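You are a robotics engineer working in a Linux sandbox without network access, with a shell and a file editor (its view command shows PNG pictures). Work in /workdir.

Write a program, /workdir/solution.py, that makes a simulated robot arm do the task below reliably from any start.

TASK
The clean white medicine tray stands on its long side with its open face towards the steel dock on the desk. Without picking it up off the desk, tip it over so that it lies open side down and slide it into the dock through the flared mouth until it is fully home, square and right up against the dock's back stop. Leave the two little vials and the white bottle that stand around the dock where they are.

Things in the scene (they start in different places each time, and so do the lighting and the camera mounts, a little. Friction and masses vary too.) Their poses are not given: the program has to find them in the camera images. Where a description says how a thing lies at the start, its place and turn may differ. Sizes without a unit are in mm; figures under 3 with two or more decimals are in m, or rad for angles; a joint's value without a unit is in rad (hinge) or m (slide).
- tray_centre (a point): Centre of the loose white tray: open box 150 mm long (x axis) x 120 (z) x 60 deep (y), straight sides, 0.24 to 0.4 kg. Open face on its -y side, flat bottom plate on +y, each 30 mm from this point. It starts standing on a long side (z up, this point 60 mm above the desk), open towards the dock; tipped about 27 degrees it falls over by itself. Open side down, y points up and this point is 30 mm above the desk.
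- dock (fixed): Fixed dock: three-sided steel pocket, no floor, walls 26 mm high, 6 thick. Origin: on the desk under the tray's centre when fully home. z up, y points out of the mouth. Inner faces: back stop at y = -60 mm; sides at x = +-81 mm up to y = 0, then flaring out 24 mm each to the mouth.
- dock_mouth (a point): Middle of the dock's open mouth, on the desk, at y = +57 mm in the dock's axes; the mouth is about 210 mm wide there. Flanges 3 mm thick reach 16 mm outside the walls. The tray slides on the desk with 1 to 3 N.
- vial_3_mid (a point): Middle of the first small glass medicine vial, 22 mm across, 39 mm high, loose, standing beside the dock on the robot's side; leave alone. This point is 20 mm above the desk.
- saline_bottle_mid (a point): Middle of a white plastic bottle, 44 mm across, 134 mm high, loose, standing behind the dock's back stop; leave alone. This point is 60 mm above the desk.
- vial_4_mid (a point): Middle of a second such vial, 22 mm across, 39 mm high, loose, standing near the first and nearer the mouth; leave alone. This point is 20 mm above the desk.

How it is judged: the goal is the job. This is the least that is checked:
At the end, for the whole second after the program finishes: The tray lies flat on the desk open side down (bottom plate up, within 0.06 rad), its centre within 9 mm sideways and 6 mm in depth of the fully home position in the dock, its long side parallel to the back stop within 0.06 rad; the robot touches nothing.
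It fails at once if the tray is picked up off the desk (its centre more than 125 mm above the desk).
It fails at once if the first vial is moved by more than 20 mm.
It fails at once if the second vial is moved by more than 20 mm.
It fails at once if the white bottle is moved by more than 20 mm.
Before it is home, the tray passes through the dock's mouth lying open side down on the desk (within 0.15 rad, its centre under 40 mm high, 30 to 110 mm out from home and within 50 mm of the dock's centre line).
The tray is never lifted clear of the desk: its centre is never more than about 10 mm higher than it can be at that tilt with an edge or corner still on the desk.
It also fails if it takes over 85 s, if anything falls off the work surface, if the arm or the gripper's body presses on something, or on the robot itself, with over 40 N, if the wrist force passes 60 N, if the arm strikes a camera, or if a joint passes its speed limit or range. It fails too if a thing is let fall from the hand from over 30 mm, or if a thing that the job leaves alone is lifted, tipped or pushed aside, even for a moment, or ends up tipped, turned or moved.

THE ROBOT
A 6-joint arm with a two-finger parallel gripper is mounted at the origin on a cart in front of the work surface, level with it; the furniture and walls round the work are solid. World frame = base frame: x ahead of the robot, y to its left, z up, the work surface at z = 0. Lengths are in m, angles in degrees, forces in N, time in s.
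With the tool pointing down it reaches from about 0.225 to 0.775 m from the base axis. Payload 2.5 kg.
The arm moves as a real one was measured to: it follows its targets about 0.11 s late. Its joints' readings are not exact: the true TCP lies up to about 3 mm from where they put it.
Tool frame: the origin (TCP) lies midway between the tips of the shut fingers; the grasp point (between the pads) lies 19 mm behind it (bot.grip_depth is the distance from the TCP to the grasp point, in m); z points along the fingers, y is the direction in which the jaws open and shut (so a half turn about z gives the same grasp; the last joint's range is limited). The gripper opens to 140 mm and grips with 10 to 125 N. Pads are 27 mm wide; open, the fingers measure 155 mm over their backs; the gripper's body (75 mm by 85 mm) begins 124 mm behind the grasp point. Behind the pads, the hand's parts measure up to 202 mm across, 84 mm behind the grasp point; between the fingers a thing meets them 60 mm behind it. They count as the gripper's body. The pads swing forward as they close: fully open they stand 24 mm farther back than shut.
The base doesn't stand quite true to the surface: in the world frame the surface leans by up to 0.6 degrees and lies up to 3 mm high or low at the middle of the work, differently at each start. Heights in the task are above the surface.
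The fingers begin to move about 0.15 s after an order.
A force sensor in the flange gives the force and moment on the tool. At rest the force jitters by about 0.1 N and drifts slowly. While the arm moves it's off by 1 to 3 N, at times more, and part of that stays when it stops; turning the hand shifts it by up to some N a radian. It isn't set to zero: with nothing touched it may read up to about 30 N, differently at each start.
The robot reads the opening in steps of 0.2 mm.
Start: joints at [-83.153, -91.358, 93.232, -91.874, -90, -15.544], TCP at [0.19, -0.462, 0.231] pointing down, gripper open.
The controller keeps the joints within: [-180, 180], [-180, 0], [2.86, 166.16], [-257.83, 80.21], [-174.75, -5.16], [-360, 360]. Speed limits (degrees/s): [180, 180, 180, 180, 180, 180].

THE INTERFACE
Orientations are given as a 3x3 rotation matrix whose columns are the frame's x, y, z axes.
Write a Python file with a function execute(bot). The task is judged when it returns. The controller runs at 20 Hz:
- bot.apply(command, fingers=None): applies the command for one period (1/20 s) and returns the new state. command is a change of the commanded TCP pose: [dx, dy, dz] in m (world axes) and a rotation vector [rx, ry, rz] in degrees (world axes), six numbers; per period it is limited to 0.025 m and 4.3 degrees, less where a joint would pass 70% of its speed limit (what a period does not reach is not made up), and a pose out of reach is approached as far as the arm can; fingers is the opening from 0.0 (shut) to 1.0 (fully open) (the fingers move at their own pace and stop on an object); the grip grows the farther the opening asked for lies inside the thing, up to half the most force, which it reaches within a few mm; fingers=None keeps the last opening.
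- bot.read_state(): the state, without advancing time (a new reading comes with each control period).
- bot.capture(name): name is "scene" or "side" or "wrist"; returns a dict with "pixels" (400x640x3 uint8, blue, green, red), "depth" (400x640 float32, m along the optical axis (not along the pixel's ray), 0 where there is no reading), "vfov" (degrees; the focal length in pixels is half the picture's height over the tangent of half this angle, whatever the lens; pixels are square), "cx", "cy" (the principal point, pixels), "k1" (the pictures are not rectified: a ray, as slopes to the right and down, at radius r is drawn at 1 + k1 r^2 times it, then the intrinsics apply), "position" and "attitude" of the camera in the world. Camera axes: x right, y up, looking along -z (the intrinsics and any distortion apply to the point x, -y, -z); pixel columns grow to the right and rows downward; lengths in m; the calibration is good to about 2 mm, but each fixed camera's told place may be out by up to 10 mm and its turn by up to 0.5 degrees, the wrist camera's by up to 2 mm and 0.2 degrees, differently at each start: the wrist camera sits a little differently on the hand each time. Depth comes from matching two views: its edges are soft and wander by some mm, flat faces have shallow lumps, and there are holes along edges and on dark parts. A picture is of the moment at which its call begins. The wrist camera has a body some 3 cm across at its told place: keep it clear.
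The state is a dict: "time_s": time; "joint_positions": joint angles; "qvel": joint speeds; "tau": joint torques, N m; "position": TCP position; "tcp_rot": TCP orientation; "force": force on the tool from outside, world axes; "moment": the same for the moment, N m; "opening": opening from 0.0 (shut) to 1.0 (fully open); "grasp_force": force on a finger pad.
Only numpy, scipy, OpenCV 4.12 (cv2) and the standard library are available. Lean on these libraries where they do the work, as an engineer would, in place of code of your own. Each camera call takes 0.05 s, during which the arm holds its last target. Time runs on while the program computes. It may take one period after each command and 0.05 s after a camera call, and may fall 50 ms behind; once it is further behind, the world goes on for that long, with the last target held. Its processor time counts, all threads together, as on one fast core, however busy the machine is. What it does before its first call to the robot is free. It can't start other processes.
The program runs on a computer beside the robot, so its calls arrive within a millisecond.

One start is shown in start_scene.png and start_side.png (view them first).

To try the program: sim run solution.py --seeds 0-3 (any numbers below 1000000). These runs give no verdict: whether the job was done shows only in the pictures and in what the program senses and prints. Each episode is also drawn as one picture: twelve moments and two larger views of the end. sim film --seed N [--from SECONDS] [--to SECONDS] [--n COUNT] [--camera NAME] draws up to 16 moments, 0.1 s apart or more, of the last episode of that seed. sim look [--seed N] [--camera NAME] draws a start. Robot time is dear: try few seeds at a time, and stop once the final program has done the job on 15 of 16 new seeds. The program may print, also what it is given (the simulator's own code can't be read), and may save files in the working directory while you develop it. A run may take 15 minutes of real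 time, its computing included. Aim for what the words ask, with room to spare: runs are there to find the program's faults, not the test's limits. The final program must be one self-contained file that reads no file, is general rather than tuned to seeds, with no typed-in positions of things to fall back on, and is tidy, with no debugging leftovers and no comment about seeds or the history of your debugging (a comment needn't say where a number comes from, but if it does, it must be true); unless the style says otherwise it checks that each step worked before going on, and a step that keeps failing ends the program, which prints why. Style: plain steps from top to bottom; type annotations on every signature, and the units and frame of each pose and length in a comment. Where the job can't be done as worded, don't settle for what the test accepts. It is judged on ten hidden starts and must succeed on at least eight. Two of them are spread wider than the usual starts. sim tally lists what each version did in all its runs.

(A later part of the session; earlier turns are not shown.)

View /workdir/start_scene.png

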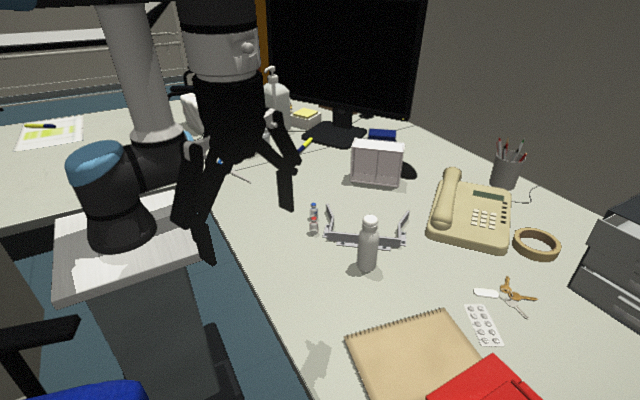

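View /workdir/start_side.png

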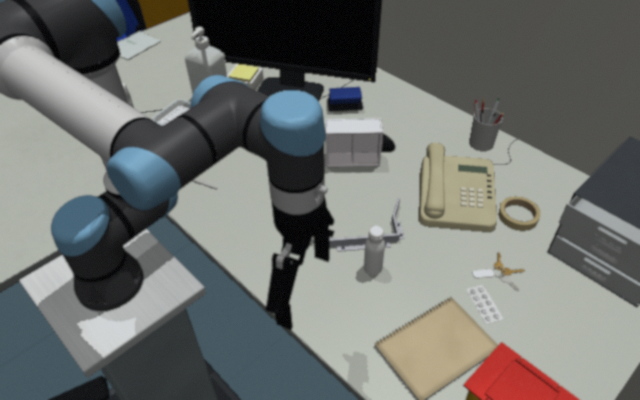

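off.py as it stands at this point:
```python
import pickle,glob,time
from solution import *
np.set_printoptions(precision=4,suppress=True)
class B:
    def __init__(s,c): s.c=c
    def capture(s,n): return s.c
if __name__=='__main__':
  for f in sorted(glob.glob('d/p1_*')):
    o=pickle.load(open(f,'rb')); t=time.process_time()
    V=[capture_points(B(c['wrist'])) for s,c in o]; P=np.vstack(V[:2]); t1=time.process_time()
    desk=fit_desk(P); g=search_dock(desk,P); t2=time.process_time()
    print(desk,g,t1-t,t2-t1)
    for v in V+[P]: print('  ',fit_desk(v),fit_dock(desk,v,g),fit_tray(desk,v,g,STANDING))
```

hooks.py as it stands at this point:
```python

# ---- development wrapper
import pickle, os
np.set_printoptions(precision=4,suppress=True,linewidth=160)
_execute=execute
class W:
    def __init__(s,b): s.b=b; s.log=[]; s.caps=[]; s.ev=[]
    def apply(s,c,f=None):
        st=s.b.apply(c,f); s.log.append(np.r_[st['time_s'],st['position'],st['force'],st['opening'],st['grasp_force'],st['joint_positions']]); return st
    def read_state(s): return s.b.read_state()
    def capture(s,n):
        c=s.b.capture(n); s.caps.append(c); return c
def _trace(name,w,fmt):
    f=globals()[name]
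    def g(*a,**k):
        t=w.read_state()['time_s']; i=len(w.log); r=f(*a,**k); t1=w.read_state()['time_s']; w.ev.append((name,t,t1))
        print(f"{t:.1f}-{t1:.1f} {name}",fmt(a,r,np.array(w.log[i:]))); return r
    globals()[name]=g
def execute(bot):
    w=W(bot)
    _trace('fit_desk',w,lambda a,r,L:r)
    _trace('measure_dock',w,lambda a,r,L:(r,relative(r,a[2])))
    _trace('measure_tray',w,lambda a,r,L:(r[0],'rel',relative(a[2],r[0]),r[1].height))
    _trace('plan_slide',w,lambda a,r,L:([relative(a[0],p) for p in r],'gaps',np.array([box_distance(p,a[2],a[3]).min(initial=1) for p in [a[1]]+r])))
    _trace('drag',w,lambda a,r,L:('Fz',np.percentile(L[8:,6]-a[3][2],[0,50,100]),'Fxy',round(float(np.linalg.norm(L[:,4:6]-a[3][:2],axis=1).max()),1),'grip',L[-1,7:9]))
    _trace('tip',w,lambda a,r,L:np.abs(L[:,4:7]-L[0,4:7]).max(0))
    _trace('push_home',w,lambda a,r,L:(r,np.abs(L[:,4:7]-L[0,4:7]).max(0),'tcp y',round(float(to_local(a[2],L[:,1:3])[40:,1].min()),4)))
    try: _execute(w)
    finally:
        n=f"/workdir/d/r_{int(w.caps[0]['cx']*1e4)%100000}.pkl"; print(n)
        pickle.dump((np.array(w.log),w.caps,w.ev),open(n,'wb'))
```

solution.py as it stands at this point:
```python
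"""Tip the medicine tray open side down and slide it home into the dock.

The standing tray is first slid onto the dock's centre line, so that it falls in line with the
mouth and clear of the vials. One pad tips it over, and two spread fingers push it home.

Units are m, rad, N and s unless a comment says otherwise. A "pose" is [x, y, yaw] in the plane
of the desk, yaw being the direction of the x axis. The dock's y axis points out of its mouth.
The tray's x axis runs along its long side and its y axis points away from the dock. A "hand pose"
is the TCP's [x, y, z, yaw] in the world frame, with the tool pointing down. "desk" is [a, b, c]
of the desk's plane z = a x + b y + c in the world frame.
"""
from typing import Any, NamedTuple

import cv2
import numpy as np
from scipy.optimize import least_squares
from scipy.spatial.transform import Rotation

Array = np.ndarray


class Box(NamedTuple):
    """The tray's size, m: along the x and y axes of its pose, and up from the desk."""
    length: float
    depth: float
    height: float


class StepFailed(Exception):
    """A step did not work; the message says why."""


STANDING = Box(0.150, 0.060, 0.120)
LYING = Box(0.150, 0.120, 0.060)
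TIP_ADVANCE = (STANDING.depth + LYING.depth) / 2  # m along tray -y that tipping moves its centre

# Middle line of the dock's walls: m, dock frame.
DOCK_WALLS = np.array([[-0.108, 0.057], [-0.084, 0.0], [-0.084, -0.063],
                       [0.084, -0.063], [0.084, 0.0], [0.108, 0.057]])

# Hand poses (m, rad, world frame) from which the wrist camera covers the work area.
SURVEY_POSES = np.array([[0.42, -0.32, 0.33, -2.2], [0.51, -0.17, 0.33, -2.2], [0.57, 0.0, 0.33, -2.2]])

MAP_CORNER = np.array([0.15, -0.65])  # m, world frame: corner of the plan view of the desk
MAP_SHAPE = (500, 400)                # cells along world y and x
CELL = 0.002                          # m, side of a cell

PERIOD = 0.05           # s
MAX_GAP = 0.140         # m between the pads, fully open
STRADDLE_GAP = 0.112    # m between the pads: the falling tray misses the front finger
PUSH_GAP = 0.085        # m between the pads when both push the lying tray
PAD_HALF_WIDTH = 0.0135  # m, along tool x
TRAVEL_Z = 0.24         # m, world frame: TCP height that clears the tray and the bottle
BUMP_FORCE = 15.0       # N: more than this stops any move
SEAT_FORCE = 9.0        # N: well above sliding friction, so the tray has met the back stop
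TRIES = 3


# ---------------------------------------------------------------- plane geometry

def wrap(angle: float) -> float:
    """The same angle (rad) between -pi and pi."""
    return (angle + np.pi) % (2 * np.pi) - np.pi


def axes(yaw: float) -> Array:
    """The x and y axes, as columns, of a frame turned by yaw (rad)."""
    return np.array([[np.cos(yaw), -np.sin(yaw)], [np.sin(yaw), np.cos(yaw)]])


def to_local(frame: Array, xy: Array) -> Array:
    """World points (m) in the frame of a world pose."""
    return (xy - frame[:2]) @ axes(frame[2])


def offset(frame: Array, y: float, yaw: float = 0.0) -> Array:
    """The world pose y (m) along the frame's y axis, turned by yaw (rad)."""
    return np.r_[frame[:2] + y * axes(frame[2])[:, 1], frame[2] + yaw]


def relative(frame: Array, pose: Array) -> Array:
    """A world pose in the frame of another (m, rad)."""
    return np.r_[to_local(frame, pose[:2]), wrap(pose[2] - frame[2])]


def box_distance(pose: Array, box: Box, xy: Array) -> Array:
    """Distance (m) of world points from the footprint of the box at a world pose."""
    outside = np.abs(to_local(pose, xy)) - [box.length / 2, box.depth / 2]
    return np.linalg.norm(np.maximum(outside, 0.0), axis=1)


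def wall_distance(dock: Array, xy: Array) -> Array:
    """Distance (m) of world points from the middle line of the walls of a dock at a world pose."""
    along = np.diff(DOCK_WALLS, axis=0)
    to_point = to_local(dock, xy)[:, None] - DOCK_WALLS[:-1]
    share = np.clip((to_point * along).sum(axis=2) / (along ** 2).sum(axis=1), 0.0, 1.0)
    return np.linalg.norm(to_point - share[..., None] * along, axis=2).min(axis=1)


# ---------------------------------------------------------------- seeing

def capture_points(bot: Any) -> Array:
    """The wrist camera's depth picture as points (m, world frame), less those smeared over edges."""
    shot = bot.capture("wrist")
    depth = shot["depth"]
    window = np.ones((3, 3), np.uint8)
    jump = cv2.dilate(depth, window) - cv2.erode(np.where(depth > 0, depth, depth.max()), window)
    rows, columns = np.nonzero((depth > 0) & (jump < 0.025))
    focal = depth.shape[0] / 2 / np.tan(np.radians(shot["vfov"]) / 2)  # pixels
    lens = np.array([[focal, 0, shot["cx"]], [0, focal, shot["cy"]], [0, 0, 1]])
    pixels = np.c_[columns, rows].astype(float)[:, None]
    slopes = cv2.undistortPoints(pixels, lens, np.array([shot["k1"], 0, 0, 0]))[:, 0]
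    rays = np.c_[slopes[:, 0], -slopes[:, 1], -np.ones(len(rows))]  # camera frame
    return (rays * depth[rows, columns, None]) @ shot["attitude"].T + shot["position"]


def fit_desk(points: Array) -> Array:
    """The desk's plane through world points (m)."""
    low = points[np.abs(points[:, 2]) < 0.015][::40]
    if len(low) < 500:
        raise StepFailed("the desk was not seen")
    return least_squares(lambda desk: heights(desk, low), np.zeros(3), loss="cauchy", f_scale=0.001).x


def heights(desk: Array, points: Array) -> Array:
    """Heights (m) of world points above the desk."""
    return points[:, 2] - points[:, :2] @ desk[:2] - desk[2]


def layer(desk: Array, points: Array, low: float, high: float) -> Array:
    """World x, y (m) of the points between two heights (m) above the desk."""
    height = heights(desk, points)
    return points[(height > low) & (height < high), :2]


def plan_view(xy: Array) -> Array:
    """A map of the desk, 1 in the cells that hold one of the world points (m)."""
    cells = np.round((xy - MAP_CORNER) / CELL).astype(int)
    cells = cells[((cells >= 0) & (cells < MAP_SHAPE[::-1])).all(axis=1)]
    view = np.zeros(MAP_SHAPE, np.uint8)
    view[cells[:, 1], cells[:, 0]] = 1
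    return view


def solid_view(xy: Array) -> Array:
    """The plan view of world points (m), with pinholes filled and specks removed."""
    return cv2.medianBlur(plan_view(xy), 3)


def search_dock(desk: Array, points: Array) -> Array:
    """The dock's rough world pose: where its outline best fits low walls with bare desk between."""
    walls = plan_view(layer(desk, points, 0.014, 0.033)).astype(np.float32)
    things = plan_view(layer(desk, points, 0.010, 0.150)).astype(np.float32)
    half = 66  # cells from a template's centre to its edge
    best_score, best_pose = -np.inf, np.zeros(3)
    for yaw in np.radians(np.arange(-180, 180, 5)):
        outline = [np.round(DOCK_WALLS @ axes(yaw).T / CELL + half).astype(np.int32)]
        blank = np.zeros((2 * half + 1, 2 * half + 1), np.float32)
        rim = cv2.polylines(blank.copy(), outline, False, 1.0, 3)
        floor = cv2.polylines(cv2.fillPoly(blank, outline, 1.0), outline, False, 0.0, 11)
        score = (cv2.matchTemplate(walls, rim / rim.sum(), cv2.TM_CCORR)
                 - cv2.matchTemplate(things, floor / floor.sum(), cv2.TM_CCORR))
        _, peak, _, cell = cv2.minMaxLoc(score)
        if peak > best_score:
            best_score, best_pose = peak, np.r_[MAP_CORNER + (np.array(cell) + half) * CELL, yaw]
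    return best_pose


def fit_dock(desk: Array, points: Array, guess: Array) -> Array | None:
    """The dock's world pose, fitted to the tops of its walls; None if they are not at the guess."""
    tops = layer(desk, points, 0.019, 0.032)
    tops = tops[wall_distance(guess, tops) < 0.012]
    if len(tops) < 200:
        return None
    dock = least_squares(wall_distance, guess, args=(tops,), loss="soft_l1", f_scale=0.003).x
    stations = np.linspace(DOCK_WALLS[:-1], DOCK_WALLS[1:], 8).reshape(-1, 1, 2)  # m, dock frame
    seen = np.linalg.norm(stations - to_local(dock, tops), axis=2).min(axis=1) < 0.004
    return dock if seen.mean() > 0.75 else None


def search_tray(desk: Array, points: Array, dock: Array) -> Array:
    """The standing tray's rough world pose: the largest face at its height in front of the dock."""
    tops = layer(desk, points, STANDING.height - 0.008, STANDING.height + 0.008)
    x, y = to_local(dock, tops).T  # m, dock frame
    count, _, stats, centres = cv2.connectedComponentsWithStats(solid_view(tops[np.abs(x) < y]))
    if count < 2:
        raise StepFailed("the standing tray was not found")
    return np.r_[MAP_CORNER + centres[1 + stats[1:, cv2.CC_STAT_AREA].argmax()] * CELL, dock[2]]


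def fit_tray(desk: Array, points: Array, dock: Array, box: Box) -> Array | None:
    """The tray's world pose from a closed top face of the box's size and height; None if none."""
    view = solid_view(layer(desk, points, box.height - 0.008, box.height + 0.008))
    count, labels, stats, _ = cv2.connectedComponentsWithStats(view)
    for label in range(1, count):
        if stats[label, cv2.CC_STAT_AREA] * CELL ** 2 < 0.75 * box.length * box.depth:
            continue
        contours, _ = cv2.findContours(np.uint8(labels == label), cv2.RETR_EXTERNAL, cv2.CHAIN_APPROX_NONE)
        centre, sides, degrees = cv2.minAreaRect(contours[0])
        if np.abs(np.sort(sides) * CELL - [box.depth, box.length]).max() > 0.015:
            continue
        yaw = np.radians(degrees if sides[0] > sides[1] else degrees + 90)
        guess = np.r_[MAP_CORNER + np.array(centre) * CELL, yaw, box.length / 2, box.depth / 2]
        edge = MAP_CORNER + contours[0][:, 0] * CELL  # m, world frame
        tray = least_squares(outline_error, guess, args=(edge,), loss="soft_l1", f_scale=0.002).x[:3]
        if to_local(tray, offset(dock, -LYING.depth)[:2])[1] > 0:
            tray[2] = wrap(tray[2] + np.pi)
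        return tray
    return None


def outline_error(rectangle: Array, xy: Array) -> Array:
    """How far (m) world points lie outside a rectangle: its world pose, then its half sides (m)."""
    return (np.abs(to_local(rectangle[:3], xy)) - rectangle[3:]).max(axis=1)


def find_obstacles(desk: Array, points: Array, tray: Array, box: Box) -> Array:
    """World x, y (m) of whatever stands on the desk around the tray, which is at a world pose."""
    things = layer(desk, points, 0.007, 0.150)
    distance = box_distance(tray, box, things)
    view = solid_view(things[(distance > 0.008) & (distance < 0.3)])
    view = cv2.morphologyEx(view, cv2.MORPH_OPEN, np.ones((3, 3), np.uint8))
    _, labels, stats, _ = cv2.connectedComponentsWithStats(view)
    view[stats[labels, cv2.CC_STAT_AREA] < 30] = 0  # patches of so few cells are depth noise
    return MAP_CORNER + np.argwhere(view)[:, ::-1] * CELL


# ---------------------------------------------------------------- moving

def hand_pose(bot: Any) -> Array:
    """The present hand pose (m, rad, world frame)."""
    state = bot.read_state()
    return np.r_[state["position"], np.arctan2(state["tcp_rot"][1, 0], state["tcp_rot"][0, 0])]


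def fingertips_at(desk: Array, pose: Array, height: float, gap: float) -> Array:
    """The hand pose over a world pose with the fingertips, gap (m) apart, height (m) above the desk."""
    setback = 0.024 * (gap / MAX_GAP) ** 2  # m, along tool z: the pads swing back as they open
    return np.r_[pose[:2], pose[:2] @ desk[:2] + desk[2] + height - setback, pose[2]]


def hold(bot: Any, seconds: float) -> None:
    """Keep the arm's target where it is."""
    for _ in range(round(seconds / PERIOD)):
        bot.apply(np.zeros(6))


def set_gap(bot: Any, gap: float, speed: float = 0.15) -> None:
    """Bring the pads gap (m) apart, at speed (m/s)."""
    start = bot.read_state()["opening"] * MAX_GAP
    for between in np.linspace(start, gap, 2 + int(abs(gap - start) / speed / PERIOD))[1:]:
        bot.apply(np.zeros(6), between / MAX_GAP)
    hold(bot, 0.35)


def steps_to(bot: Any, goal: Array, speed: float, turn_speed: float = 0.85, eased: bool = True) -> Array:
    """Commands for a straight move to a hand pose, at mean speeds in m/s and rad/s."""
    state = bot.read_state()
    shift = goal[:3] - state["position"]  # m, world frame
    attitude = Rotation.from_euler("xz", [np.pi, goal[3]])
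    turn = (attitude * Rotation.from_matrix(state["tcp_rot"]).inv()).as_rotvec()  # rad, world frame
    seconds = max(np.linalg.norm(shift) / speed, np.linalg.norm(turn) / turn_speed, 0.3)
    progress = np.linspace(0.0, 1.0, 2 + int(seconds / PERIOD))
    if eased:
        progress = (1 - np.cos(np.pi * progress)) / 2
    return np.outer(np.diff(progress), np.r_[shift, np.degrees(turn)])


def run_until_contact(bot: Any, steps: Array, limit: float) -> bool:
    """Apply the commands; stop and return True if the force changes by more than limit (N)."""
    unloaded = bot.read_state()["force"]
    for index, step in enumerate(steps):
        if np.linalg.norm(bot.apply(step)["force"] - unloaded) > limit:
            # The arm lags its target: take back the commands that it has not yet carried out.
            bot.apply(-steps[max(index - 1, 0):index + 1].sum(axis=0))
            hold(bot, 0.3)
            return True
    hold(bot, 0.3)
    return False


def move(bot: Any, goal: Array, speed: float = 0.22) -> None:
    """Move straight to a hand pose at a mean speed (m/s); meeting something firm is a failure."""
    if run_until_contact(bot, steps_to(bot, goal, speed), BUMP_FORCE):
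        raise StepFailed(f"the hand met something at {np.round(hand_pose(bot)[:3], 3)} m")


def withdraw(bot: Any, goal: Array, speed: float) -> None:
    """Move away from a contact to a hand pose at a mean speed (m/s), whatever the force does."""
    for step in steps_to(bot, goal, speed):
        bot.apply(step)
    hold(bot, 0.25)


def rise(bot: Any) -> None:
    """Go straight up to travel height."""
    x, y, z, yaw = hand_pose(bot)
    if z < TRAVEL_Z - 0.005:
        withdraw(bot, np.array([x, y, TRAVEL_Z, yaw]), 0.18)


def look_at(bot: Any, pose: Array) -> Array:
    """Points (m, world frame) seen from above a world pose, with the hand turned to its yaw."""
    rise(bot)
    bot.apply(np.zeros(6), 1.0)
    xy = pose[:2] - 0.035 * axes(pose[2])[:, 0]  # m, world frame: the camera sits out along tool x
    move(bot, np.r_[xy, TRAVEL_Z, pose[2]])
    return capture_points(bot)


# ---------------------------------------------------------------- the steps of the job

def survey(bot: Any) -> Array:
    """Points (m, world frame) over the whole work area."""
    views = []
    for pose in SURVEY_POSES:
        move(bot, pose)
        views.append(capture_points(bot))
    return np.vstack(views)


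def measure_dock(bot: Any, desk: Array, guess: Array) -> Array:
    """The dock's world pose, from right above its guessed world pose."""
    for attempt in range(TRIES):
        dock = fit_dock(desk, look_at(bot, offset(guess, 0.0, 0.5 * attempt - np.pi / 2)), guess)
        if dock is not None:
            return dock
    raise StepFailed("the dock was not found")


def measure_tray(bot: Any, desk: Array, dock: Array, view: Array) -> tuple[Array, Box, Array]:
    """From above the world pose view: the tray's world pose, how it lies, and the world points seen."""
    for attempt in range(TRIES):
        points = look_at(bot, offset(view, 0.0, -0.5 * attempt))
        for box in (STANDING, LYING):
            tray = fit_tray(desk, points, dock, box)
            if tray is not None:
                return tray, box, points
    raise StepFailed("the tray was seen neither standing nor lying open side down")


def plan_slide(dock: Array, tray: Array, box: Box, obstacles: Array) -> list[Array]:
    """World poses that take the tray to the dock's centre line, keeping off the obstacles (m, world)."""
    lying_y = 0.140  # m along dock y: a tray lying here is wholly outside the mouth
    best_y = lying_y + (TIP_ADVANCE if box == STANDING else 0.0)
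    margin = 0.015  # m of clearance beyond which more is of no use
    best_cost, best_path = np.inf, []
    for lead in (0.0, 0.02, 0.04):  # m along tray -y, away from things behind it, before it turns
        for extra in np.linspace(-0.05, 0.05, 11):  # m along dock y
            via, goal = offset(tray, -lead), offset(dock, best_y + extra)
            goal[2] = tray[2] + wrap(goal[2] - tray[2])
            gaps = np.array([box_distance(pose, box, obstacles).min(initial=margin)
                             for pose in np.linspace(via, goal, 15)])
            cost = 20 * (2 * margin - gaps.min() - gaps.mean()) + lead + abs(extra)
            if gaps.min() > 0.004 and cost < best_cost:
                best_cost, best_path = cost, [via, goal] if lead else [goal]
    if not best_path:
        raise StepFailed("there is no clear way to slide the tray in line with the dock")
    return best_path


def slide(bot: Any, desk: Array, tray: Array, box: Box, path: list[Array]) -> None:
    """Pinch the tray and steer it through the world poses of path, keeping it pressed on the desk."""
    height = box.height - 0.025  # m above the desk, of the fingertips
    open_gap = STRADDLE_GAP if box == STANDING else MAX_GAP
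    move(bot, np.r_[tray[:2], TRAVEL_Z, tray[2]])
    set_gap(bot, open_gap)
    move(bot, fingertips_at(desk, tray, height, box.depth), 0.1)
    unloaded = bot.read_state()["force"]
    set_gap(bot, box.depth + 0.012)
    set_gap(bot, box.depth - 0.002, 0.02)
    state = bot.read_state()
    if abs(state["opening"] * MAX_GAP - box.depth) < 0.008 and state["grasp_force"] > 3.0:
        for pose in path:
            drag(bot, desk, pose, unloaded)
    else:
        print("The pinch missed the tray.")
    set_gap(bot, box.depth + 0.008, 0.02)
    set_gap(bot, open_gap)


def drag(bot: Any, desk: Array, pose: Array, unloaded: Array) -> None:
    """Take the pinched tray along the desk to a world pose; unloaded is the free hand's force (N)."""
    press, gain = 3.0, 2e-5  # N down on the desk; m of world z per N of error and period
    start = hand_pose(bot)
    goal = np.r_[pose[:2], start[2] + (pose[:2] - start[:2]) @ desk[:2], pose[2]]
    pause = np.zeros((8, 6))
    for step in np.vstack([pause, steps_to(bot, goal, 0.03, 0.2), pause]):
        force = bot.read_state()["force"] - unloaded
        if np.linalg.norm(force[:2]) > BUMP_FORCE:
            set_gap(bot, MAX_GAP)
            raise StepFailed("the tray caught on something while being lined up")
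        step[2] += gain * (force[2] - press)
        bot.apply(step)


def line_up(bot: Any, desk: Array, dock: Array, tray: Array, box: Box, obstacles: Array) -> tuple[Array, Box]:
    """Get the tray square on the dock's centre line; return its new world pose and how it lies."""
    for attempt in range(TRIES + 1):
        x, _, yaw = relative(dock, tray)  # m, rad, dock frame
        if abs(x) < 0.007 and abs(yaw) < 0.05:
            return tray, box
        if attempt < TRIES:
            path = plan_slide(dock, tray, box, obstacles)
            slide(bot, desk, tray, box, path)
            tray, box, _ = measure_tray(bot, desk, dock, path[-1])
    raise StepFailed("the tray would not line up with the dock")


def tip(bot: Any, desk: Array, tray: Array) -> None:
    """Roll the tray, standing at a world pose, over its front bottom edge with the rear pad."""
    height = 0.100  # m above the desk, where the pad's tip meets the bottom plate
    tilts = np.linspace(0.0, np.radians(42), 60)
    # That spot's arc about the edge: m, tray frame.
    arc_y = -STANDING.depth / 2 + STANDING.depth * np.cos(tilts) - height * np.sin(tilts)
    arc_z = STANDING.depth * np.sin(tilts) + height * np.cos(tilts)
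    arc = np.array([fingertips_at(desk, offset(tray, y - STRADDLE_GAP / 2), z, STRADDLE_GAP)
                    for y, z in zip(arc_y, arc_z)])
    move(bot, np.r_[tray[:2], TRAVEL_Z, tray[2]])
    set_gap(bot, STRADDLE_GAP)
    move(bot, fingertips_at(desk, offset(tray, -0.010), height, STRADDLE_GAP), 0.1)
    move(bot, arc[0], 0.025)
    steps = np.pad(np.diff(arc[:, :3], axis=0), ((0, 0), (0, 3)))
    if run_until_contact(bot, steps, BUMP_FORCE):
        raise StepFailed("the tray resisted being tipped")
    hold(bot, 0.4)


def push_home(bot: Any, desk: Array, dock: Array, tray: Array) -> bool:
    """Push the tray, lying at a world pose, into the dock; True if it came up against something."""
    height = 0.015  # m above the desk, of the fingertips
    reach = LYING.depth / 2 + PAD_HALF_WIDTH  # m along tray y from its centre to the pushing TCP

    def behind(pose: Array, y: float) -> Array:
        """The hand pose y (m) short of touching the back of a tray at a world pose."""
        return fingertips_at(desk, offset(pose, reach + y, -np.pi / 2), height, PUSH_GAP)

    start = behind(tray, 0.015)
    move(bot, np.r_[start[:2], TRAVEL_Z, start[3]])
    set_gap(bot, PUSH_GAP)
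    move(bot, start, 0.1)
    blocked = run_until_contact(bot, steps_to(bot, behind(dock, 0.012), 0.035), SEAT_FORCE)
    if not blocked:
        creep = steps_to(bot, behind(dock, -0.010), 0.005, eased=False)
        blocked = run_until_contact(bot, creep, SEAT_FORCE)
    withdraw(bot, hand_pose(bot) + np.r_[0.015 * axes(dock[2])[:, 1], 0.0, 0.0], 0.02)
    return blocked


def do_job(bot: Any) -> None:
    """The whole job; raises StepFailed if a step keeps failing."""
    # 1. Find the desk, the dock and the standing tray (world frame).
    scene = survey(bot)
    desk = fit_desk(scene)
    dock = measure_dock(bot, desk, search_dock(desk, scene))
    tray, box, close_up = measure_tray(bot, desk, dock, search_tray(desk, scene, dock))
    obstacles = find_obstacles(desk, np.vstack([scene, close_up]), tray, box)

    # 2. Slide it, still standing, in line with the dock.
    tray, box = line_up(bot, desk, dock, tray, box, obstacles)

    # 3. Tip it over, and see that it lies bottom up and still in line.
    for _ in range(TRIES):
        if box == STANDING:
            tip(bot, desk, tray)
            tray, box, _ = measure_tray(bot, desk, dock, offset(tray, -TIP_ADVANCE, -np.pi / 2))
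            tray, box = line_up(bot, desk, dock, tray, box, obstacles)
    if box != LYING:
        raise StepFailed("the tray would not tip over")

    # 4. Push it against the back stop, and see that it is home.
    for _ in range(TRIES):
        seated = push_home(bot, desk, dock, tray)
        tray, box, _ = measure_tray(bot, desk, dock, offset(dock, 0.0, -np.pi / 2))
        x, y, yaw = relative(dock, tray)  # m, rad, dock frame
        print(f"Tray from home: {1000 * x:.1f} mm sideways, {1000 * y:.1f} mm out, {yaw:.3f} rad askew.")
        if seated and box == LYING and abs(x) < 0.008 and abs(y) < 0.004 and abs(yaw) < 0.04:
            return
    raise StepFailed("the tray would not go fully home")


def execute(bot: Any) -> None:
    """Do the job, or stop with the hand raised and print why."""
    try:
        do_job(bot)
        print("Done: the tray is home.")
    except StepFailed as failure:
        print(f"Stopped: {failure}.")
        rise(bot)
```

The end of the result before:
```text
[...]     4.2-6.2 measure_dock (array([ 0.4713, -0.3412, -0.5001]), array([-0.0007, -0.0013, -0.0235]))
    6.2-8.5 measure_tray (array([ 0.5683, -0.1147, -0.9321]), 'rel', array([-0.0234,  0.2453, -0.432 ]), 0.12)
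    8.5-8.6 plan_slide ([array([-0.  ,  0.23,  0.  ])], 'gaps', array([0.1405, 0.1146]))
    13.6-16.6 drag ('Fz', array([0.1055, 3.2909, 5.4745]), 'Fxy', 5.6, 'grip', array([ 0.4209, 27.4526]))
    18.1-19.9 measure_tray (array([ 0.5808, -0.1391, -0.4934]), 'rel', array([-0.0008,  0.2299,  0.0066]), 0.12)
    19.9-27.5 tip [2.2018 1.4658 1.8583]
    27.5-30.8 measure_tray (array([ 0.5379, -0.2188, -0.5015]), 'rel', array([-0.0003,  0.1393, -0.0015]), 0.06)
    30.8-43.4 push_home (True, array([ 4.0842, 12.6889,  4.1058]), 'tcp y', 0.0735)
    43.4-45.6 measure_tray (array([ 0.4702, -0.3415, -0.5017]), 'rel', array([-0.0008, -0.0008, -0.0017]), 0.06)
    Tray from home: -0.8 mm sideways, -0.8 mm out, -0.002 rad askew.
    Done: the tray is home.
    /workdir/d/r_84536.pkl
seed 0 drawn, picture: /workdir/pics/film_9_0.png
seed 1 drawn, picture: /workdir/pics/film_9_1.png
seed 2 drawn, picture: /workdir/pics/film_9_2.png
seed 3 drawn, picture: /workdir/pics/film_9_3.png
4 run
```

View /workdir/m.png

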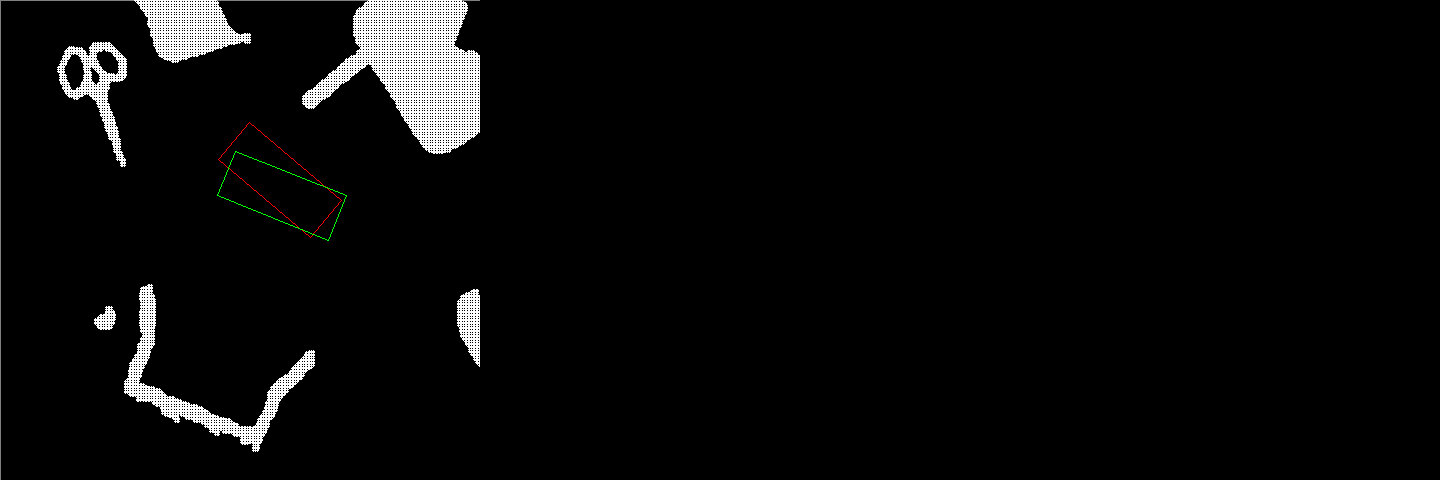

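```bash
cd /workdir; python3 - <<'E'
s=open('solution.py').read()
def rep(a,b,n=1):
    global s
    assert s.count(a)==n,a; s=s.replace(a,b)
rep('''def fingertips_at''','''def tool_force(bot: Any) -> Array:
    """The force reading (N) in the tool frame, where the sensor's offset stays put as the hand turns."""
    state = bot.read_state()
    return state["tcp_rot"].T @ state["force"]


def fingertips_at''')
rep('''    unloaded = bot.read_state()["force"]
    for index, step in enumerate(steps):
        if np.linalg.norm(bot.apply(step)["force"] - unloaded) > limit:
''','''    unloaded = tool_force(bot)
    for index, step in enumerate(steps):
        bot.apply(step)
        limit += TURN_DRIFT * np.radians(abs(step[5]))
        if np.linalg.norm(tool_force(bot) - unloaded) > limit:
''')
rep('bot.read_state()["force"]','tool_force(bot)',2)
rep("gain * (force[2] - press)","gain * (-force[2] - press)")
rep('''"""Take the pinched tray along the desk to a world pose; unloaded is the free hand's force (N)."""''','''"""Take the pinched tray along the desk to a world pose; unloaded: free hand's force (N, tool frame)."""''')
rep('''TRIES = 3''','''TURN_DRIFT = 4.0        # N per rad allowed for the force reading's shift as the hand turns
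TRIES = 3''')
open('solution.py','w').write(s)
h=open('hooks.py').read().replace("st['force']","st['tcp_rot'].T@st['force']").replace("int(w.caps[0]['cx']*1e4)","int(w.caps[0]['position'][0]*1e9)")
open('hooks.py','w').write(h)
E
rm d/r_*; cat solution.py hooks.py > dev.py; sim run dev.py --seeds 0
cp dev.py dev2.py; cat >> dev2.py <<'E'
_lu=line_up
def line_up(bot,desk,dock,tray,box,ob):
    return (tray,box) if box==STANDING else _lu(bot,desk,dock,tray,box,ob)
E
sim run dev2.py --seeds 3
```

```text
seed 0: ran (46.04 s, 0.39 s of it while the program computed)
  peaks (forces smoothed over 0.04 s; joint_speed as a share of its limit): {'wrist_N': 12.32, 'joint_speed': 0.57}
  printed:
    4.0-4.0 fit_desk [0.0035 0.0024 0.0027]
    4.2-5.5 measure_dock (array([ 0.4636, -0.1503, -0.4849]), array([-0.0006, -0.0022, -0.0387]))
    5.5-7.8 measure_tray (array([ 0.5634,  0.0889, -0.8842]), 'rel', array([-0.0233,  0.2582, -0.3993]), 0.12)
    7.8-8.0 plan_slide ([array([0.  , 0.23, 0.  ])], 'gaps', array([0.0367, 0.0846]))
    12.8-15.6 drag ('Fz', array([-8.0277, -3.0479,  0.728 ]), 'Fxy', 7.0, 'grip', array([ 0.4209, 28.7329]))
    17.1-18.9 measure_tray (array([ 0.57  ,  0.0532, -0.4802]), 'rel', array([-0.0007,  0.2296,  0.0047]), 0.12)
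    18.9-26.5 tip [1.4756 2.5541 1.8823]
    26.5-29.8 measure_tray (array([ 0.5279, -0.0267, -0.4806]), 'rel', array([-0.0007,  0.1394,  0.0043]), 0.06)
    29.8-42.5 push_home (True, array([14.2835,  1.2562,  1.7605]), 'tcp y', 0.0726)
    42.5-44.7 measure_tray (array([ 0.4633, -0.1507, -0.4846]), 'rel', array([-0.0001, -0.0005,  0.0003]), 0.06)
    Tray from home: -0.1 mm sideways, -0.5 mm out, 0.000 rad askew.
    Done: the tray is home.
    /workdir/d/r_13063.pkl
seed 0 drawn, picture: /workdir/pics/film_10_0.png
1 run
seed 3: ran (50.4 s, 0.3 s of it while the program computed)
  peaks (forces smoothed over 0.04 s; joint_speed as a share of its limit): {'wrist_N': 12.23, 'joint_speed': 0.57}
  printed:
    4.0-4.0 fit_desk [ 0.0127  0.0005 -0.0049]
    4.2-6.2 measure_dock (array([ 0.4711, -0.3413, -0.5002]), array([-0.0006, -0.0011, -0.0234]))
    6.2-8.5 measure_tray (array([ 0.5681, -0.1147, -0.9243]), 'rel', array([-0.0236,  0.2454, -0.424 ]), 0.12)
    8.5-16.3 tip [1.8113 3.7809 1.5377]
    16.3-19.6 measure_tray (array([ 0.4957, -0.1689, -0.9317]), 'rel', array([-0.0611,  0.1631, -0.4315]), 0.06)
    19.6-19.7 plan_slide ([array([0.  , 0.14, 0.  ])], 'gaps', array([0.0515, 0.0343]))
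    26.3-29.3 drag ('Fz', array([-5.09  , -3.1443, -1.4024]), 'Fxy', 4.8, 'grip', array([ 0.849 , 32.2259]))
    30.6-32.8 measure_tray (array([ 0.5373, -0.2185, -0.5003]), 'rel', array([-0.0008,  0.1396, -0.    ]), 0.06)
    32.8-46.9 push_home (True, array([15.6976,  4.7575,  3.1603]), 'tcp y', 0.0737)
    46.9-49.1 measure_tray (array([ 0.4706, -0.3415, -0.4974]), 'rel', array([-0.0004, -0.0004,  0.0028]), 0.06)
    Tray from home: -0.4 mm sideways, -0.4 mm out, 0.003 rad askew.
    Done: the tray is home.
    /workdir/d/r_2768.pkl
seed 3 drawn, picture: /workdir/pics/film_11_3.png
1 run
```

```bash
cd /workdir; python3 - <<'E'
from off import *
np.set_printoptions(precision=2,linewidth=170)
L,C,ev=pickle.load(open('d/r_13063.pkl','rb'))
b=L[(L[:,0]>10.8)&(L[:,0]<11.5),4:7].mean(0)
m=L[(L[:,0]>12.4)&(L[:,0]<16.4)]
print(np.c_[m[:,0],m[:,1:4]*1000,m[:,4:7]-b,m[:,7]*140,m[:,8]])
for f,a,bb in(('d/r_13063.pkl',34.5,42),('d/r_2768.pkl',39,46.4)):
    L,C,ev=pickle.load(open(f,'rb')); m=L[(L[:,0]>a)&(L[:,0]<bb)]
    print(np.round(np.linalg.norm(m[:,4:7]-m[0,4:7],axis=1),1))
E
sim tally
```

```bash
cd /workdir; sed -n '/- moving/,$p' solution.py
```

```text
[[ 12.44 563.4   88.98  95.45  -0.48  -1.07   0.1   61.75   0.34]
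 [ 12.49 563.53  89.05  95.53  -0.01  -1.81  -0.95  60.92   0.67]
 [ 12.54 563.58  89.08  95.59   0.28  -1.82  -0.89  60.09   3.54]
 [ 12.59 563.61  89.09  95.67  -0.46  -1.63  -1.97  59.43  15.16]
 [ 12.64 563.63  89.1   95.75  -0.37  -1.41  -3.53  59.1   28.12]
 [ 12.69 563.62  89.09  95.75  -0.41  -1.4   -3.3   59.1   28.2 ]
 [ 12.74 563.63  89.09  95.76  -0.25  -1.51  -3.46  59.1   28.2 ]
 [ 12.79 563.63  89.09  95.76  -0.44  -1.72  -3.33  59.1   28.2 ]
 [ 12.84 563.63  89.09  95.76  -0.28  -1.53  -3.49  59.1   28.2 ]
 [ 12.89 563.63  89.09  95.76  -0.36  -1.39  -3.37  59.1   28.2 ]
 [ 12.94 563.63  89.09  95.76  -0.37  -1.48  -3.21  59.1   28.19]
 [ 12.99 563.63  89.09  95.76  -0.22  -1.55  -3.55  59.1   28.19]
 [ 13.04 563.63  89.09  95.77  -0.42  -1.58  -3.4   59.1   28.19]
 [ 13.09 563.63  89.09  95.77  -0.49  -1.55  -3.01  59.1   28.18]
 [ 13.14 563.63  89.1   95.77  -0.17  -1.73  -3.14  59.1   28.18]
 [ 13.19 563.63  89.09  95.76  -0.25  -1.79  -2.85  59.1   28.18]
 [ 13.24 563.63  89.1   95.77  -0.24  -1.55  -3.14  59.1   28.18]
 [ 13.29 563.63  89.08  95.77  -0.54  -1.5   -3.18  59.1   28.18]
 [ 13.34 563.63  89.08  95.76  -0.85  -1.61  -3.29  59.1   28.19]
 [ 13.39 563.63  89.05  95.77  -1.17  -1.9   -3.74  59.1   28.21]
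 [ 13.44 563.61  88.95  95.75  -3.09  -1.29  -4.04  59.1   28.31]
 [ 13.49 563.58  88.77  95.76  -4.41  -0.67  -5.18  59.1   28.39]
 [ 13.54 563.55  88.51  95.77  -5.95  -0.45  -6.86  59.1   28.54]
 [ 13.59 563.52  88.16  95.82  -6.65   0.1   -8.08  59.1   28.64]
 [ 13.64 563.6   87.55  95.83  -5.82   0.86  -6.55  59.1   28.57]
 [ 13.69 563.75  86.79  95.83  -5.44  -0.17  -5.79  58.93  28.53]
 [ 13.74 563.89  85.97  95.84  -4.35   0.03  -3.99  58.93  28.44]
 [ 13.79 564.05  85.06  95.84  -4.36   0.7   -3.22  58.93  28.45]
 [ 13.84 564.23  84.06  95.85  -4.12   0.92  -2.61  58.93  28.46]
 [ 13.89 564.41  83.03  95.84  -4.47   0.18  -2.    58.93  28.44]
 [ 13.94 564.62  81.93  95.85  -4.31   1.59  -1.16  58.93  28.4 ]
 [ 13.99 564.85  80.77  95.84  -3.49   0.78  -1.65  58.93  28.36]
 [ 14.04 565.09  79.56  95.83  -2.95   0.28  -0.34  58.93  28.33]
 [ 14.09 565.35  78.31  95.83  -2.4    0.83  -0.07  58.93  28.29]
 [ 14.14 565.61  77.02  95.81  -1.99  -0.11   0.59  58.93  28.29]
 [ 14.19 565.87  75.71  95.81  -1.34   0.65  -0.31  58.93  28.32]
 [ 14.24 566.16  74.36  95.81  -1.99   0.54  -0.91  58.93  28.36]
 [ 14.29 566.43  73.02  95.78  -2.28  -0.02  -1.02  58.93  28.4 ]
 [ 14.34 566.72  71.64  95.77  -2.29   0.67  -1.56  58.93  28.45]
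 [ 14.39 567.    70.27  95.76  -2.66   0.79  -2.48  58.93  28.52]
 [ 14.44 567.28  68.9   95.75  -3.49   0.4   -2.89  58.93  28.6 ]
 [ 14.49 567.55  67.54  95.74  -4.63   0.27  -4.88  58.93  28.71]
 [ 14.54 567.83  66.2   95.74  -6.21   0.95  -6.08  58.93  28.85]
 [ 14.59 568.09  64.87  95.72  -6.76   0.23  -6.78  58.93  28.96]
 [ 14.64 568.34  63.57  95.71  -6.81   0.63  -7.62  58.93  29.05]
 [ 14.69 568.61  62.27  95.72  -7.16  -0.19  -8.16  58.93  29.13]
 [ 14.74 568.84  61.03  95.71  -6.32   0.22  -7.61  58.93  29.11]
 [ 14.79 569.07  59.85  95.72  -5.33  -0.1   -6.97  58.93  29.03]
 [ 14.84 569.28  58.73  95.73  -4.92   0.03  -5.64  58.93  28.96]
 [ 14.89 569.46  57.7   95.75  -3.54   0.05  -4.64  58.93  28.86]
 [ 14.94 569.64  56.78  95.76  -2.75   0.41  -2.66  58.93  28.74]
 [ 14.99 569.79  55.95  95.77  -2.23   0.25  -1.85  58.93  28.64]
 [ 15.04 569.93  55.24  95.77  -2.32   0.87  -1.39  58.93  28.62]
 [ 15.09 570.03  54.63  95.76  -2.46   0.62  -2.23  58.93  28.64]
 [ 15.14 570.14  54.16  95.76  -2.93   0.88  -1.85  58.93  28.66]
 [ 15.19 570.2   53.77  95.75  -1.61   0.53  -1.86  58.93  28.61]
 [ 15.24 570.26  53.5   95.76  -0.96   0.64  -1.16  58.93  28.5 ]
 [ 15.29 570.28  53.37  95.75  -1.36   0.81  -0.72  58.93  28.42]
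 [ 15.34 570.3   53.26  95.73  -2.56   1.1   -2.61  58.93  28.68]
 [ 15.39 570.3   53.25  95.73  -2.76   1.2   -3.11  58.93  28.72]
 [ 15.44 570.29  53.23  95.73  -3.09   1.27  -3.42  58.93  28.74]
 [ 15.49 570.29  53.24  95.73  -2.94   1.23  -3.23  58.93  28.74]
 [ 15.54 570.3   53.23  95.72  -2.92   1.25  -3.43  58.93  28.73]
 [ 15.59 570.29  53.23  95.72  -3.12   1.46  -3.54  58.93  28.73]
 [ 15.64 570.29  53.24  95.74  -2.77   1.36  -3.19  58.93  28.73]
 [ 15.69 570.29  53.22  95.73  -2.92   1.44  -3.01  58.93  28.74]
 [ 15.74 570.29  53.24  95.73  -2.66   1.24  -3.07  58.93  28.73]
 [ 15.79 570.3   53.23  95.73  -2.56   1.01  -2.96  58.93  28.73]
 [ 15.84 570.35  53.1   95.59   0.33   1.15   2.36  59.93   6.18]
 [ 15.89 570.45  53.08  95.61   0.91   1.35  -0.11  60.76   0.  ]
 [ 15.94 570.51  53.03  95.65   0.42   0.89   0.03  61.59   0.  ]
 [ 15.99 570.53  53.02  95.67   0.37   1.22  -0.11  62.58   0.  ]
 [ 16.04 570.52  53.01  95.68   0.6    1.32   0.05  63.41   0.  ]
 [ 16.09 570.53  53.02  95.67   0.46   1.15  -0.22  64.41   0.  ]
 [ 16.14 570.53  53.02  95.68   0.58   0.9   -0.02  65.24   0.  ]
 [ 16.19 570.52  53.02  95.67   0.7    0.73   0.06  66.23   0.  ]
 [ 16.24 570.52  53.01  95.67   0.31   1.24  -0.14  67.06   0.  ]
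 [ 16.29 570.52  53.01  95.66   0.31   1.12   0.05  67.89   0.  ]
 [ 16.34 570.52  53.01  95.67   0.58   1.12   0.21  68.06   0.  ]
 [ 16.39 570.52  53.01  95.67   0.43   1.04  -0.14  68.06   0.  ]]
[ 0.   1.   0.7  0.4  0.6  2.1  1.8  2.3  2.7  2.6  2.3  2.6  2.8  1.9  1.5  1.7  1.7  2.4  2.3  2.2  1.7  1.7  2.7  2.   2.2  1.8  1.9  1.6  1.7  1.4  1.7  1.9  2.2
  2.1  2.2  2.6  2.1  2.   1.7  2.   1.8  1.6  2.1  2.5  2.3  1.8  1.8  2.1  2.2  2.4  2.6  1.7  1.1  1.9  1.7  1.7  2.   1.9  2.   2.   2.2  2.2  2.1  1.7  1.1  1.4
  1.6  1.5  1.4  1.9  1.7  1.9  1.8  1.9  1.7  2.1  1.8  1.9  2.   2.   2.3  2.1  2.4  2.5  2.3  2.2  2.3  2.3  3.2  2.4  2.7  2.4  2.3  2.6  2.1  2.2  2.3  2.4  2.2
  2.2  1.9  2.3  2.4  2.   2.1  1.7  2.1  1.8  2.5  2.5  2.3  2.6  2.2  2.2  2.2  2.2  2.1  2.1  1.9  2.3  1.9  2.3  2.2  1.7  1.8  2.1  2.1  3.9  5.   6.5  8.5  9.4
 11.6 12.9 12.2 11.5 11.5 11.6 11.7 11.3 11.3 10.2  7.8  4.1  0.9  1.   1.5  1.   1.9  1.3]
[ 0.   0.6  0.3  0.4  0.5  3.5  2.2  1.9  1.8  2.3  1.7  1.2  2.   1.4  1.3  1.2  1.5  1.4  1.1  1.5  1.7  1.6  1.3  0.9  1.5  2.3  1.4  1.4  1.4  1.4  1.4  1.5  1.7
  1.6  1.6  1.5  2.1  1.8  1.9  1.1  1.2  1.3  1.1  1.9  1.6  1.7  1.8  1.5  1.   1.8  2.   2.3  1.6  1.1  1.   1.2  0.9  0.5  1.3  0.8  1.4  1.3  1.4  1.4  1.7  1.8
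  2.1  2.5  2.3  2.1  1.8  2.3  2.3  2.2  2.2  2.1  2.5  2.2  2.3  2.2  1.8  2.5  2.2  1.9  1.6  1.8  1.7  1.   1.5  1.3  1.5  1.3  1.1  1.4  1.9  1.8  1.4  1.8  1.6
  1.5  1.6  1.6  1.8  1.9  1.9  1.9  2.2  1.7  1.4  1.5  1.7  1.5  1.8  2.   1.8  2.2  1.8  2.   1.6  2.   1.7  1.8  2.   2.4  3.8  5.3  6.6  8.3 10.1 11.5 12.4 11.3
 11.  10.9 11.2 11.  11.  10.6 10.4  7.7  3.9  1.5  1.4  0.8  1.   0.6  0.9]
version 1, p0.py: 1 runs, on seeds 1; peak wrist force 0 N, highest fall 0 mm, largest shift of a thing to be left alone 0 mm
version 2, p1.py: 3 runs, on seeds 1-2,4; peak wrist force 2 N, highest fall 0 mm, largest shift of a thing to be left alone 0 mm
version 3, dev.py: 1 runs, on seeds 4; peak wrist force 12 N, highest fall 0 mm, largest shift of a thing to be left alone 0 mm
version 4, dev.py: 4 runs, on seeds 0-3; peak wrist force 12 N, highest fall 0 mm, largest shift of a thing to be left alone 0 mm
version 5, dev.py: 1 runs, on seeds 0; peak wrist force 12 N, highest fall 0 mm, largest shift of a thing to be left alone 0 mm
version 6, dev2.py: 1 runs, on seeds 3; peak wrist force 12 N, highest fall 0 mm, largest shift of a thing to be left alone 0 mm
The program as it stands hasn't run.
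```

```text
# ---------------------------------------------------------------- moving

def hand_pose(bot: Any) -> Array:
    """The present hand pose (m, rad, world frame)."""
    state = bot.read_state()
    return np.r_[state["position"], np.arctan2(state["tcp_rot"][1, 0], state["tcp_rot"][0, 0])]


def tool_force(bot: Any) -> Array:
    """The force reading (N) in the tool frame, where the sensor's offset stays put as the hand turns."""
    state = bot.read_state()
    return state["tcp_rot"].T @ state["force"]


def fingertips_at(desk: Array, pose: Array, height: float, gap: float) -> Array:
    """The hand pose over a world pose with the fingertips, gap (m) apart, height (m) above the desk."""
    setback = 0.024 * (gap / MAX_GAP) ** 2  # m, along tool z: the pads swing back as they open
    return np.r_[pose[:2], pose[:2] @ desk[:2] + desk[2] + height - setback, pose[2]]


def hold(bot: Any, seconds: float) -> None:
    """Keep the arm's target where it is."""
    for _ in range(round(seconds / PERIOD)):
        bot.apply(np.zeros(6))


def set_gap(bot: Any, gap: float, speed: float = 0.15) -> None:
    """Bring the pads gap (m) apart, at speed (m/s)."""
    start = bot.read_state()["opening"] * MAX_GAP
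    for between in np.linspace(start, gap, 2 + int(abs(gap - start) / speed / PERIOD))[1:]:
        bot.apply(np.zeros(6), between / MAX_GAP)
    hold(bot, 0.35)


def steps_to(bot: Any, goal: Array, speed: float, turn_speed: float = 0.85, eased: bool = True) -> Array:
    """Commands for a straight move to a hand pose, at mean speeds in m/s and rad/s."""
    state = bot.read_state()
    shift = goal[:3] - state["position"]  # m, world frame
    attitude = Rotation.from_euler("xz", [np.pi, goal[3]])
    turn = (attitude * Rotation.from_matrix(state["tcp_rot"]).inv()).as_rotvec()  # rad, world frame
    seconds = max(np.linalg.norm(shift) / speed, np.linalg.norm(turn) / turn_speed, 0.3)
    progress = np.linspace(0.0, 1.0, 2 + int(seconds / PERIOD))
    if eased:
        progress = (1 - np.cos(np.pi * progress)) / 2
    return np.outer(np.diff(progress), np.r_[shift, np.degrees(turn)])


def run_until_contact(bot: Any, steps: Array, limit: float) -> bool:
    """Apply the commands; stop and return True if the force changes by more than limit (N)."""
    unloaded = tool_force(bot)
    for index, step in enumerate(steps):
        bot.apply(step)
        limit += TURN_DRIFT * np.radians(abs(step[5]))
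        if np.linalg.norm(tool_force(bot) - unloaded) > limit:
            # The arm lags its target: take back the commands that it has not yet carried out.
            bot.apply(-steps[max(index - 1, 0):index + 1].sum(axis=0))
            hold(bot, 0.3)
            return True
    hold(bot, 0.3)
    return False


def move(bot: Any, goal: Array, speed: float = 0.22) -> None:
    """Move straight to a hand pose at a mean speed (m/s); meeting something firm is a failure."""
    if run_until_contact(bot, steps_to(bot, goal, speed), BUMP_FORCE):
        raise StepFailed(f"the hand met something at {np.round(hand_pose(bot)[:3], 3)} m")


def withdraw(bot: Any, goal: Array, speed: float) -> None:
    """Move away from a contact to a hand pose at a mean speed (m/s), whatever the force does."""
    for step in steps_to(bot, goal, speed):
        bot.apply(step)
    hold(bot, 0.25)


def rise(bot: Any) -> None:
    """Go straight up to travel height."""
    x, y, z, yaw = hand_pose(bot)
    if z < TRAVEL_Z - 0.005:
        withdraw(bot, np.array([x, y, TRAVEL_Z, yaw]), 0.18)


def look_at(bot: Any, pose: Array) -> Array:
    """Points (m, world frame) seen from above a world pose, with the hand turned to its yaw."""
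    rise(bot)
    bot.apply(np.zeros(6), 1.0)
    xy = pose[:2] - 0.035 * axes(pose[2])[:, 0]  # m, world frame: the camera sits out along tool x
    move(bot, np.r_[xy, TRAVEL_Z, pose[2]])
    return capture_points(bot)


# ---------------------------------------------------------------- the steps of the job

def survey(bot: Any) -> Array:
    """Points (m, world frame) over the whole work area."""
    views = []
    for pose in SURVEY_POSES:
        move(bot, pose)
        views.append(capture_points(bot))
    return np.vstack(views)


def measure_dock(bot: Any, desk: Array, guess: Array) -> Array:
    """The dock's world pose, from right above its guessed world pose."""
    for attempt in range(TRIES):
        dock = fit_dock(desk, look_at(bot, offset(guess, 0.0, 0.5 * attempt - np.pi / 2)), guess)
        if dock is not None:
            return dock
    raise StepFailed("the dock was not found")


def measure_tray(bot: Any, desk: Array, dock: Array, view: Array) -> tuple[Array, Box, Array]:
    """From above the world pose view: the tray's world pose, how it lies, and the world points seen."""
    for attempt in range(TRIES):
        points = look_at(bot, offset(view, 0.0, -0.5 * attempt))
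        for box in (STANDING, LYING):
            tray = fit_tray(desk, points, dock, box)
            if tray is not None:
                return tray, box, points
    raise StepFailed("the tray was seen neither standing nor lying open side down")


def plan_slide(dock: Array, tray: Array, box: Box, obstacles: Array) -> list[Array]:
    """World poses that take the tray to the dock's centre line, keeping off the obstacles (m, world)."""
    lying_y = 0.140  # m along dock y: a tray lying here is wholly outside the mouth
    best_y = lying_y + (TIP_ADVANCE if box == STANDING else 0.0)
    margin = 0.015  # m of clearance beyond which more is of no use
    best_cost, best_path = np.inf, []
    for lead in (0.0, 0.02, 0.04):  # m along tray -y, away from things behind it, before it turns
        for extra in np.linspace(-0.05, 0.05, 11):  # m along dock y
            via, goal = offset(tray, -lead), offset(dock, best_y + extra)
            goal[2] = tray[2] + wrap(goal[2] - tray[2])
            gaps = np.array([box_distance(pose, box, obstacles).min(initial=margin)
                             for pose in np.linspace(via, goal, 15)])
            cost = 20 * (2 * margin - gaps.min() - gaps.mean()) + lead + abs(extra)
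            if gaps.min() > 0.004 and cost < best_cost:
                best_cost, best_path = cost, [via, goal] if lead else [goal]
    if not best_path:
        raise StepFailed("there is no clear way to slide the tray in line with the dock")
    return best_path


def slide(bot: Any, desk: Array, tray: Array, box: Box, path: list[Array]) -> None:
    """Pinch the tray and steer it through the world poses of path, keeping it pressed on the desk."""
    height = box.height - 0.025  # m above the desk, of the fingertips
    open_gap = STRADDLE_GAP if box == STANDING else MAX_GAP
    move(bot, np.r_[tray[:2], TRAVEL_Z, tray[2]])
    set_gap(bot, open_gap)
    move(bot, fingertips_at(desk, tray, height, box.depth), 0.1)
    unloaded = tool_force(bot)
    set_gap(bot, box.depth + 0.012)
    set_gap(bot, box.depth - 0.002, 0.02)
    state = bot.read_state()
    if abs(state["opening"] * MAX_GAP - box.depth) < 0.008 and state["grasp_force"] > 3.0:
        for pose in path:
            drag(bot, desk, pose, unloaded)
    else:
        print("The pinch missed the tray.")
    set_gap(bot, box.depth + 0.008, 0.02)
    set_gap(bot, open_gap)


def drag(bot: Any, desk: Array, pose: Array, unloaded: Array) -> None:
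    """Take the pinched tray along the desk to a world pose; unloaded: free hand's force (N, tool frame)."""
    press, gain = 3.0, 2e-5  # N down on the desk; m of world z per N of error and period
    start = hand_pose(bot)
    goal = np.r_[pose[:2], start[2] + (pose[:2] - start[:2]) @ desk[:2], pose[2]]
    pause = np.zeros((8, 6))
    for step in np.vstack([pause, steps_to(bot, goal, 0.03, 0.2), pause]):
        force = tool_force(bot) - unloaded
        if np.linalg.norm(force[:2]) > BUMP_FORCE:
            set_gap(bot, MAX_GAP)
            raise StepFailed("the tray caught on something while being lined up")
        step[2] += gain * (-force[2] - press)
        bot.apply(step)


def line_up(bot: Any, desk: Array, dock: Array, tray: Array, box: Box, obstacles: Array) -> tuple[Array, Box]:
    """Get the tray square on the dock's centre line; return its new world pose and how it lies."""
    for attempt in range(TRIES + 1):
        x, _, yaw = relative(dock, tray)  # m, rad, dock frame
        if abs(x) < 0.007 and abs(yaw) < 0.05:
            return tray, box
        if attempt < TRIES:
            path = plan_slide(dock, tray, box, obstacles)
            slide(bot, desk, tray, box, path)
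            tray, box, _ = measure_tray(bot, desk, dock, path[-1])
    raise StepFailed("the tray would not line up with the dock")


def tip(bot: Any, desk: Array, tray: Array) -> None:
    """Roll the tray, standing at a world pose, over its front bottom edge with the rear pad."""
    height = 0.100  # m above the desk, where the pad's tip meets the bottom plate
    tilts = np.linspace(0.0, np.radians(42), 60)
    # That spot's arc about the edge: m, tray frame.
    arc_y = -STANDING.depth / 2 + STANDING.depth * np.cos(tilts) - height * np.sin(tilts)
    arc_z = STANDING.depth * np.sin(tilts) + height * np.cos(tilts)
    arc = np.array([fingertips_at(desk, offset(tray, y - STRADDLE_GAP / 2), z, STRADDLE_GAP)
                    for y, z in zip(arc_y, arc_z)])
    move(bot, np.r_[tray[:2], TRAVEL_Z, tray[2]])
    set_gap(bot, STRADDLE_GAP)
    move(bot, fingertips_at(desk, offset(tray, -0.010), height, STRADDLE_GAP), 0.1)
    move(bot, arc[0], 0.025)
    steps = np.pad(np.diff(arc[:, :3], axis=0), ((0, 0), (0, 3)))
    if run_until_contact(bot, steps, BUMP_FORCE):
        raise StepFailed("the tray resisted being tipped")
    hold(bot, 0.4)


def push_home(bot: Any, desk: Array, dock: Array, tray: Array) -> bool:
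    """Push the tray, lying at a world pose, into the dock; True if it came up against something."""
    height = 0.015  # m above the desk, of the fingertips
    reach = LYING.depth / 2 + PAD_HALF_WIDTH  # m along tray y from its centre to the pushing TCP

    def behind(pose: Array, y: float) -> Array:
        """The hand pose y (m) short of touching the back of a tray at a world pose."""
        return fingertips_at(desk, offset(pose, reach + y, -np.pi / 2), height, PUSH_GAP)

    start = behind(tray, 0.015)
    move(bot, np.r_[start[:2], TRAVEL_Z, start[3]])
    set_gap(bot, PUSH_GAP)
    move(bot, start, 0.1)
    blocked = run_until_contact(bot, steps_to(bot, behind(dock, 0.012), 0.035), SEAT_FORCE)
    if not blocked:
        creep = steps_to(bot, behind(dock, -0.010), 0.005, eased=False)
        blocked = run_until_contact(bot, creep, SEAT_FORCE)
    withdraw(bot, hand_pose(bot) + np.r_[0.015 * axes(dock[2])[:, 1], 0.0, 0.0], 0.02)
    return blocked


def do_job(bot: Any) -> None:
    """The whole job; raises StepFailed if a step keeps failing."""
    # 1. Find the desk, the dock and the standing tray (world frame).
    scene = survey(bot)
    desk = fit_desk(scene)
    dock = measure_dock(bot, desk, search_dock(desk, scene))
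    tray, box, close_up = measure_tray(bot, desk, dock, search_tray(desk, scene, dock))
    obstacles = find_obstacles(desk, np.vstack([scene, close_up]), tray, box)

    # 2. Slide it, still standing, in line with the dock.
    tray, box = line_up(bot, desk, dock, tray, box, obstacles)

    # 3. Tip it over, and see that it lies bottom up and still in line.
    for _ in range(TRIES):
        if box == STANDING:
            tip(bot, desk, tray)
            tray, box, _ = measure_tray(bot, desk, dock, offset(tray, -TIP_ADVANCE, -np.pi / 2))
            tray, box = line_up(bot, desk, dock, tray, box, obstacles)
    if box != LYING:
        raise StepFailed("the tray would not tip over")

    # 4. Push it against the back stop, and see that it is home.
    for _ in range(TRIES):
        seated = push_home(bot, desk, dock, tray)
        tray, box, _ = measure_tray(bot, desk, dock, offset(dock, 0.0, -np.pi / 2))
        x, y, yaw = relative(dock, tray)  # m, rad, dock frame
        print(f"Tray from home: {1000 * x:.1f} mm sideways, {1000 * y:.1f} mm out, {yaw:.3f} rad askew.")
        if seated and box == LYING and abs(x) < 0.008 and abs(y) < 0.004 and abs(yaw) < 0.04:
            return
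    raise StepFailed("the tray would not go fully home")


def execute(bot: Any) -> None:
    """Do the job, or stop with the hand raised and print why."""
    try:
        do_job(bot)
        print("Done: the tray is home.")
    except StepFailed as failure:
        print(f"Stopped: {failure}.")
        rise(bot)
```

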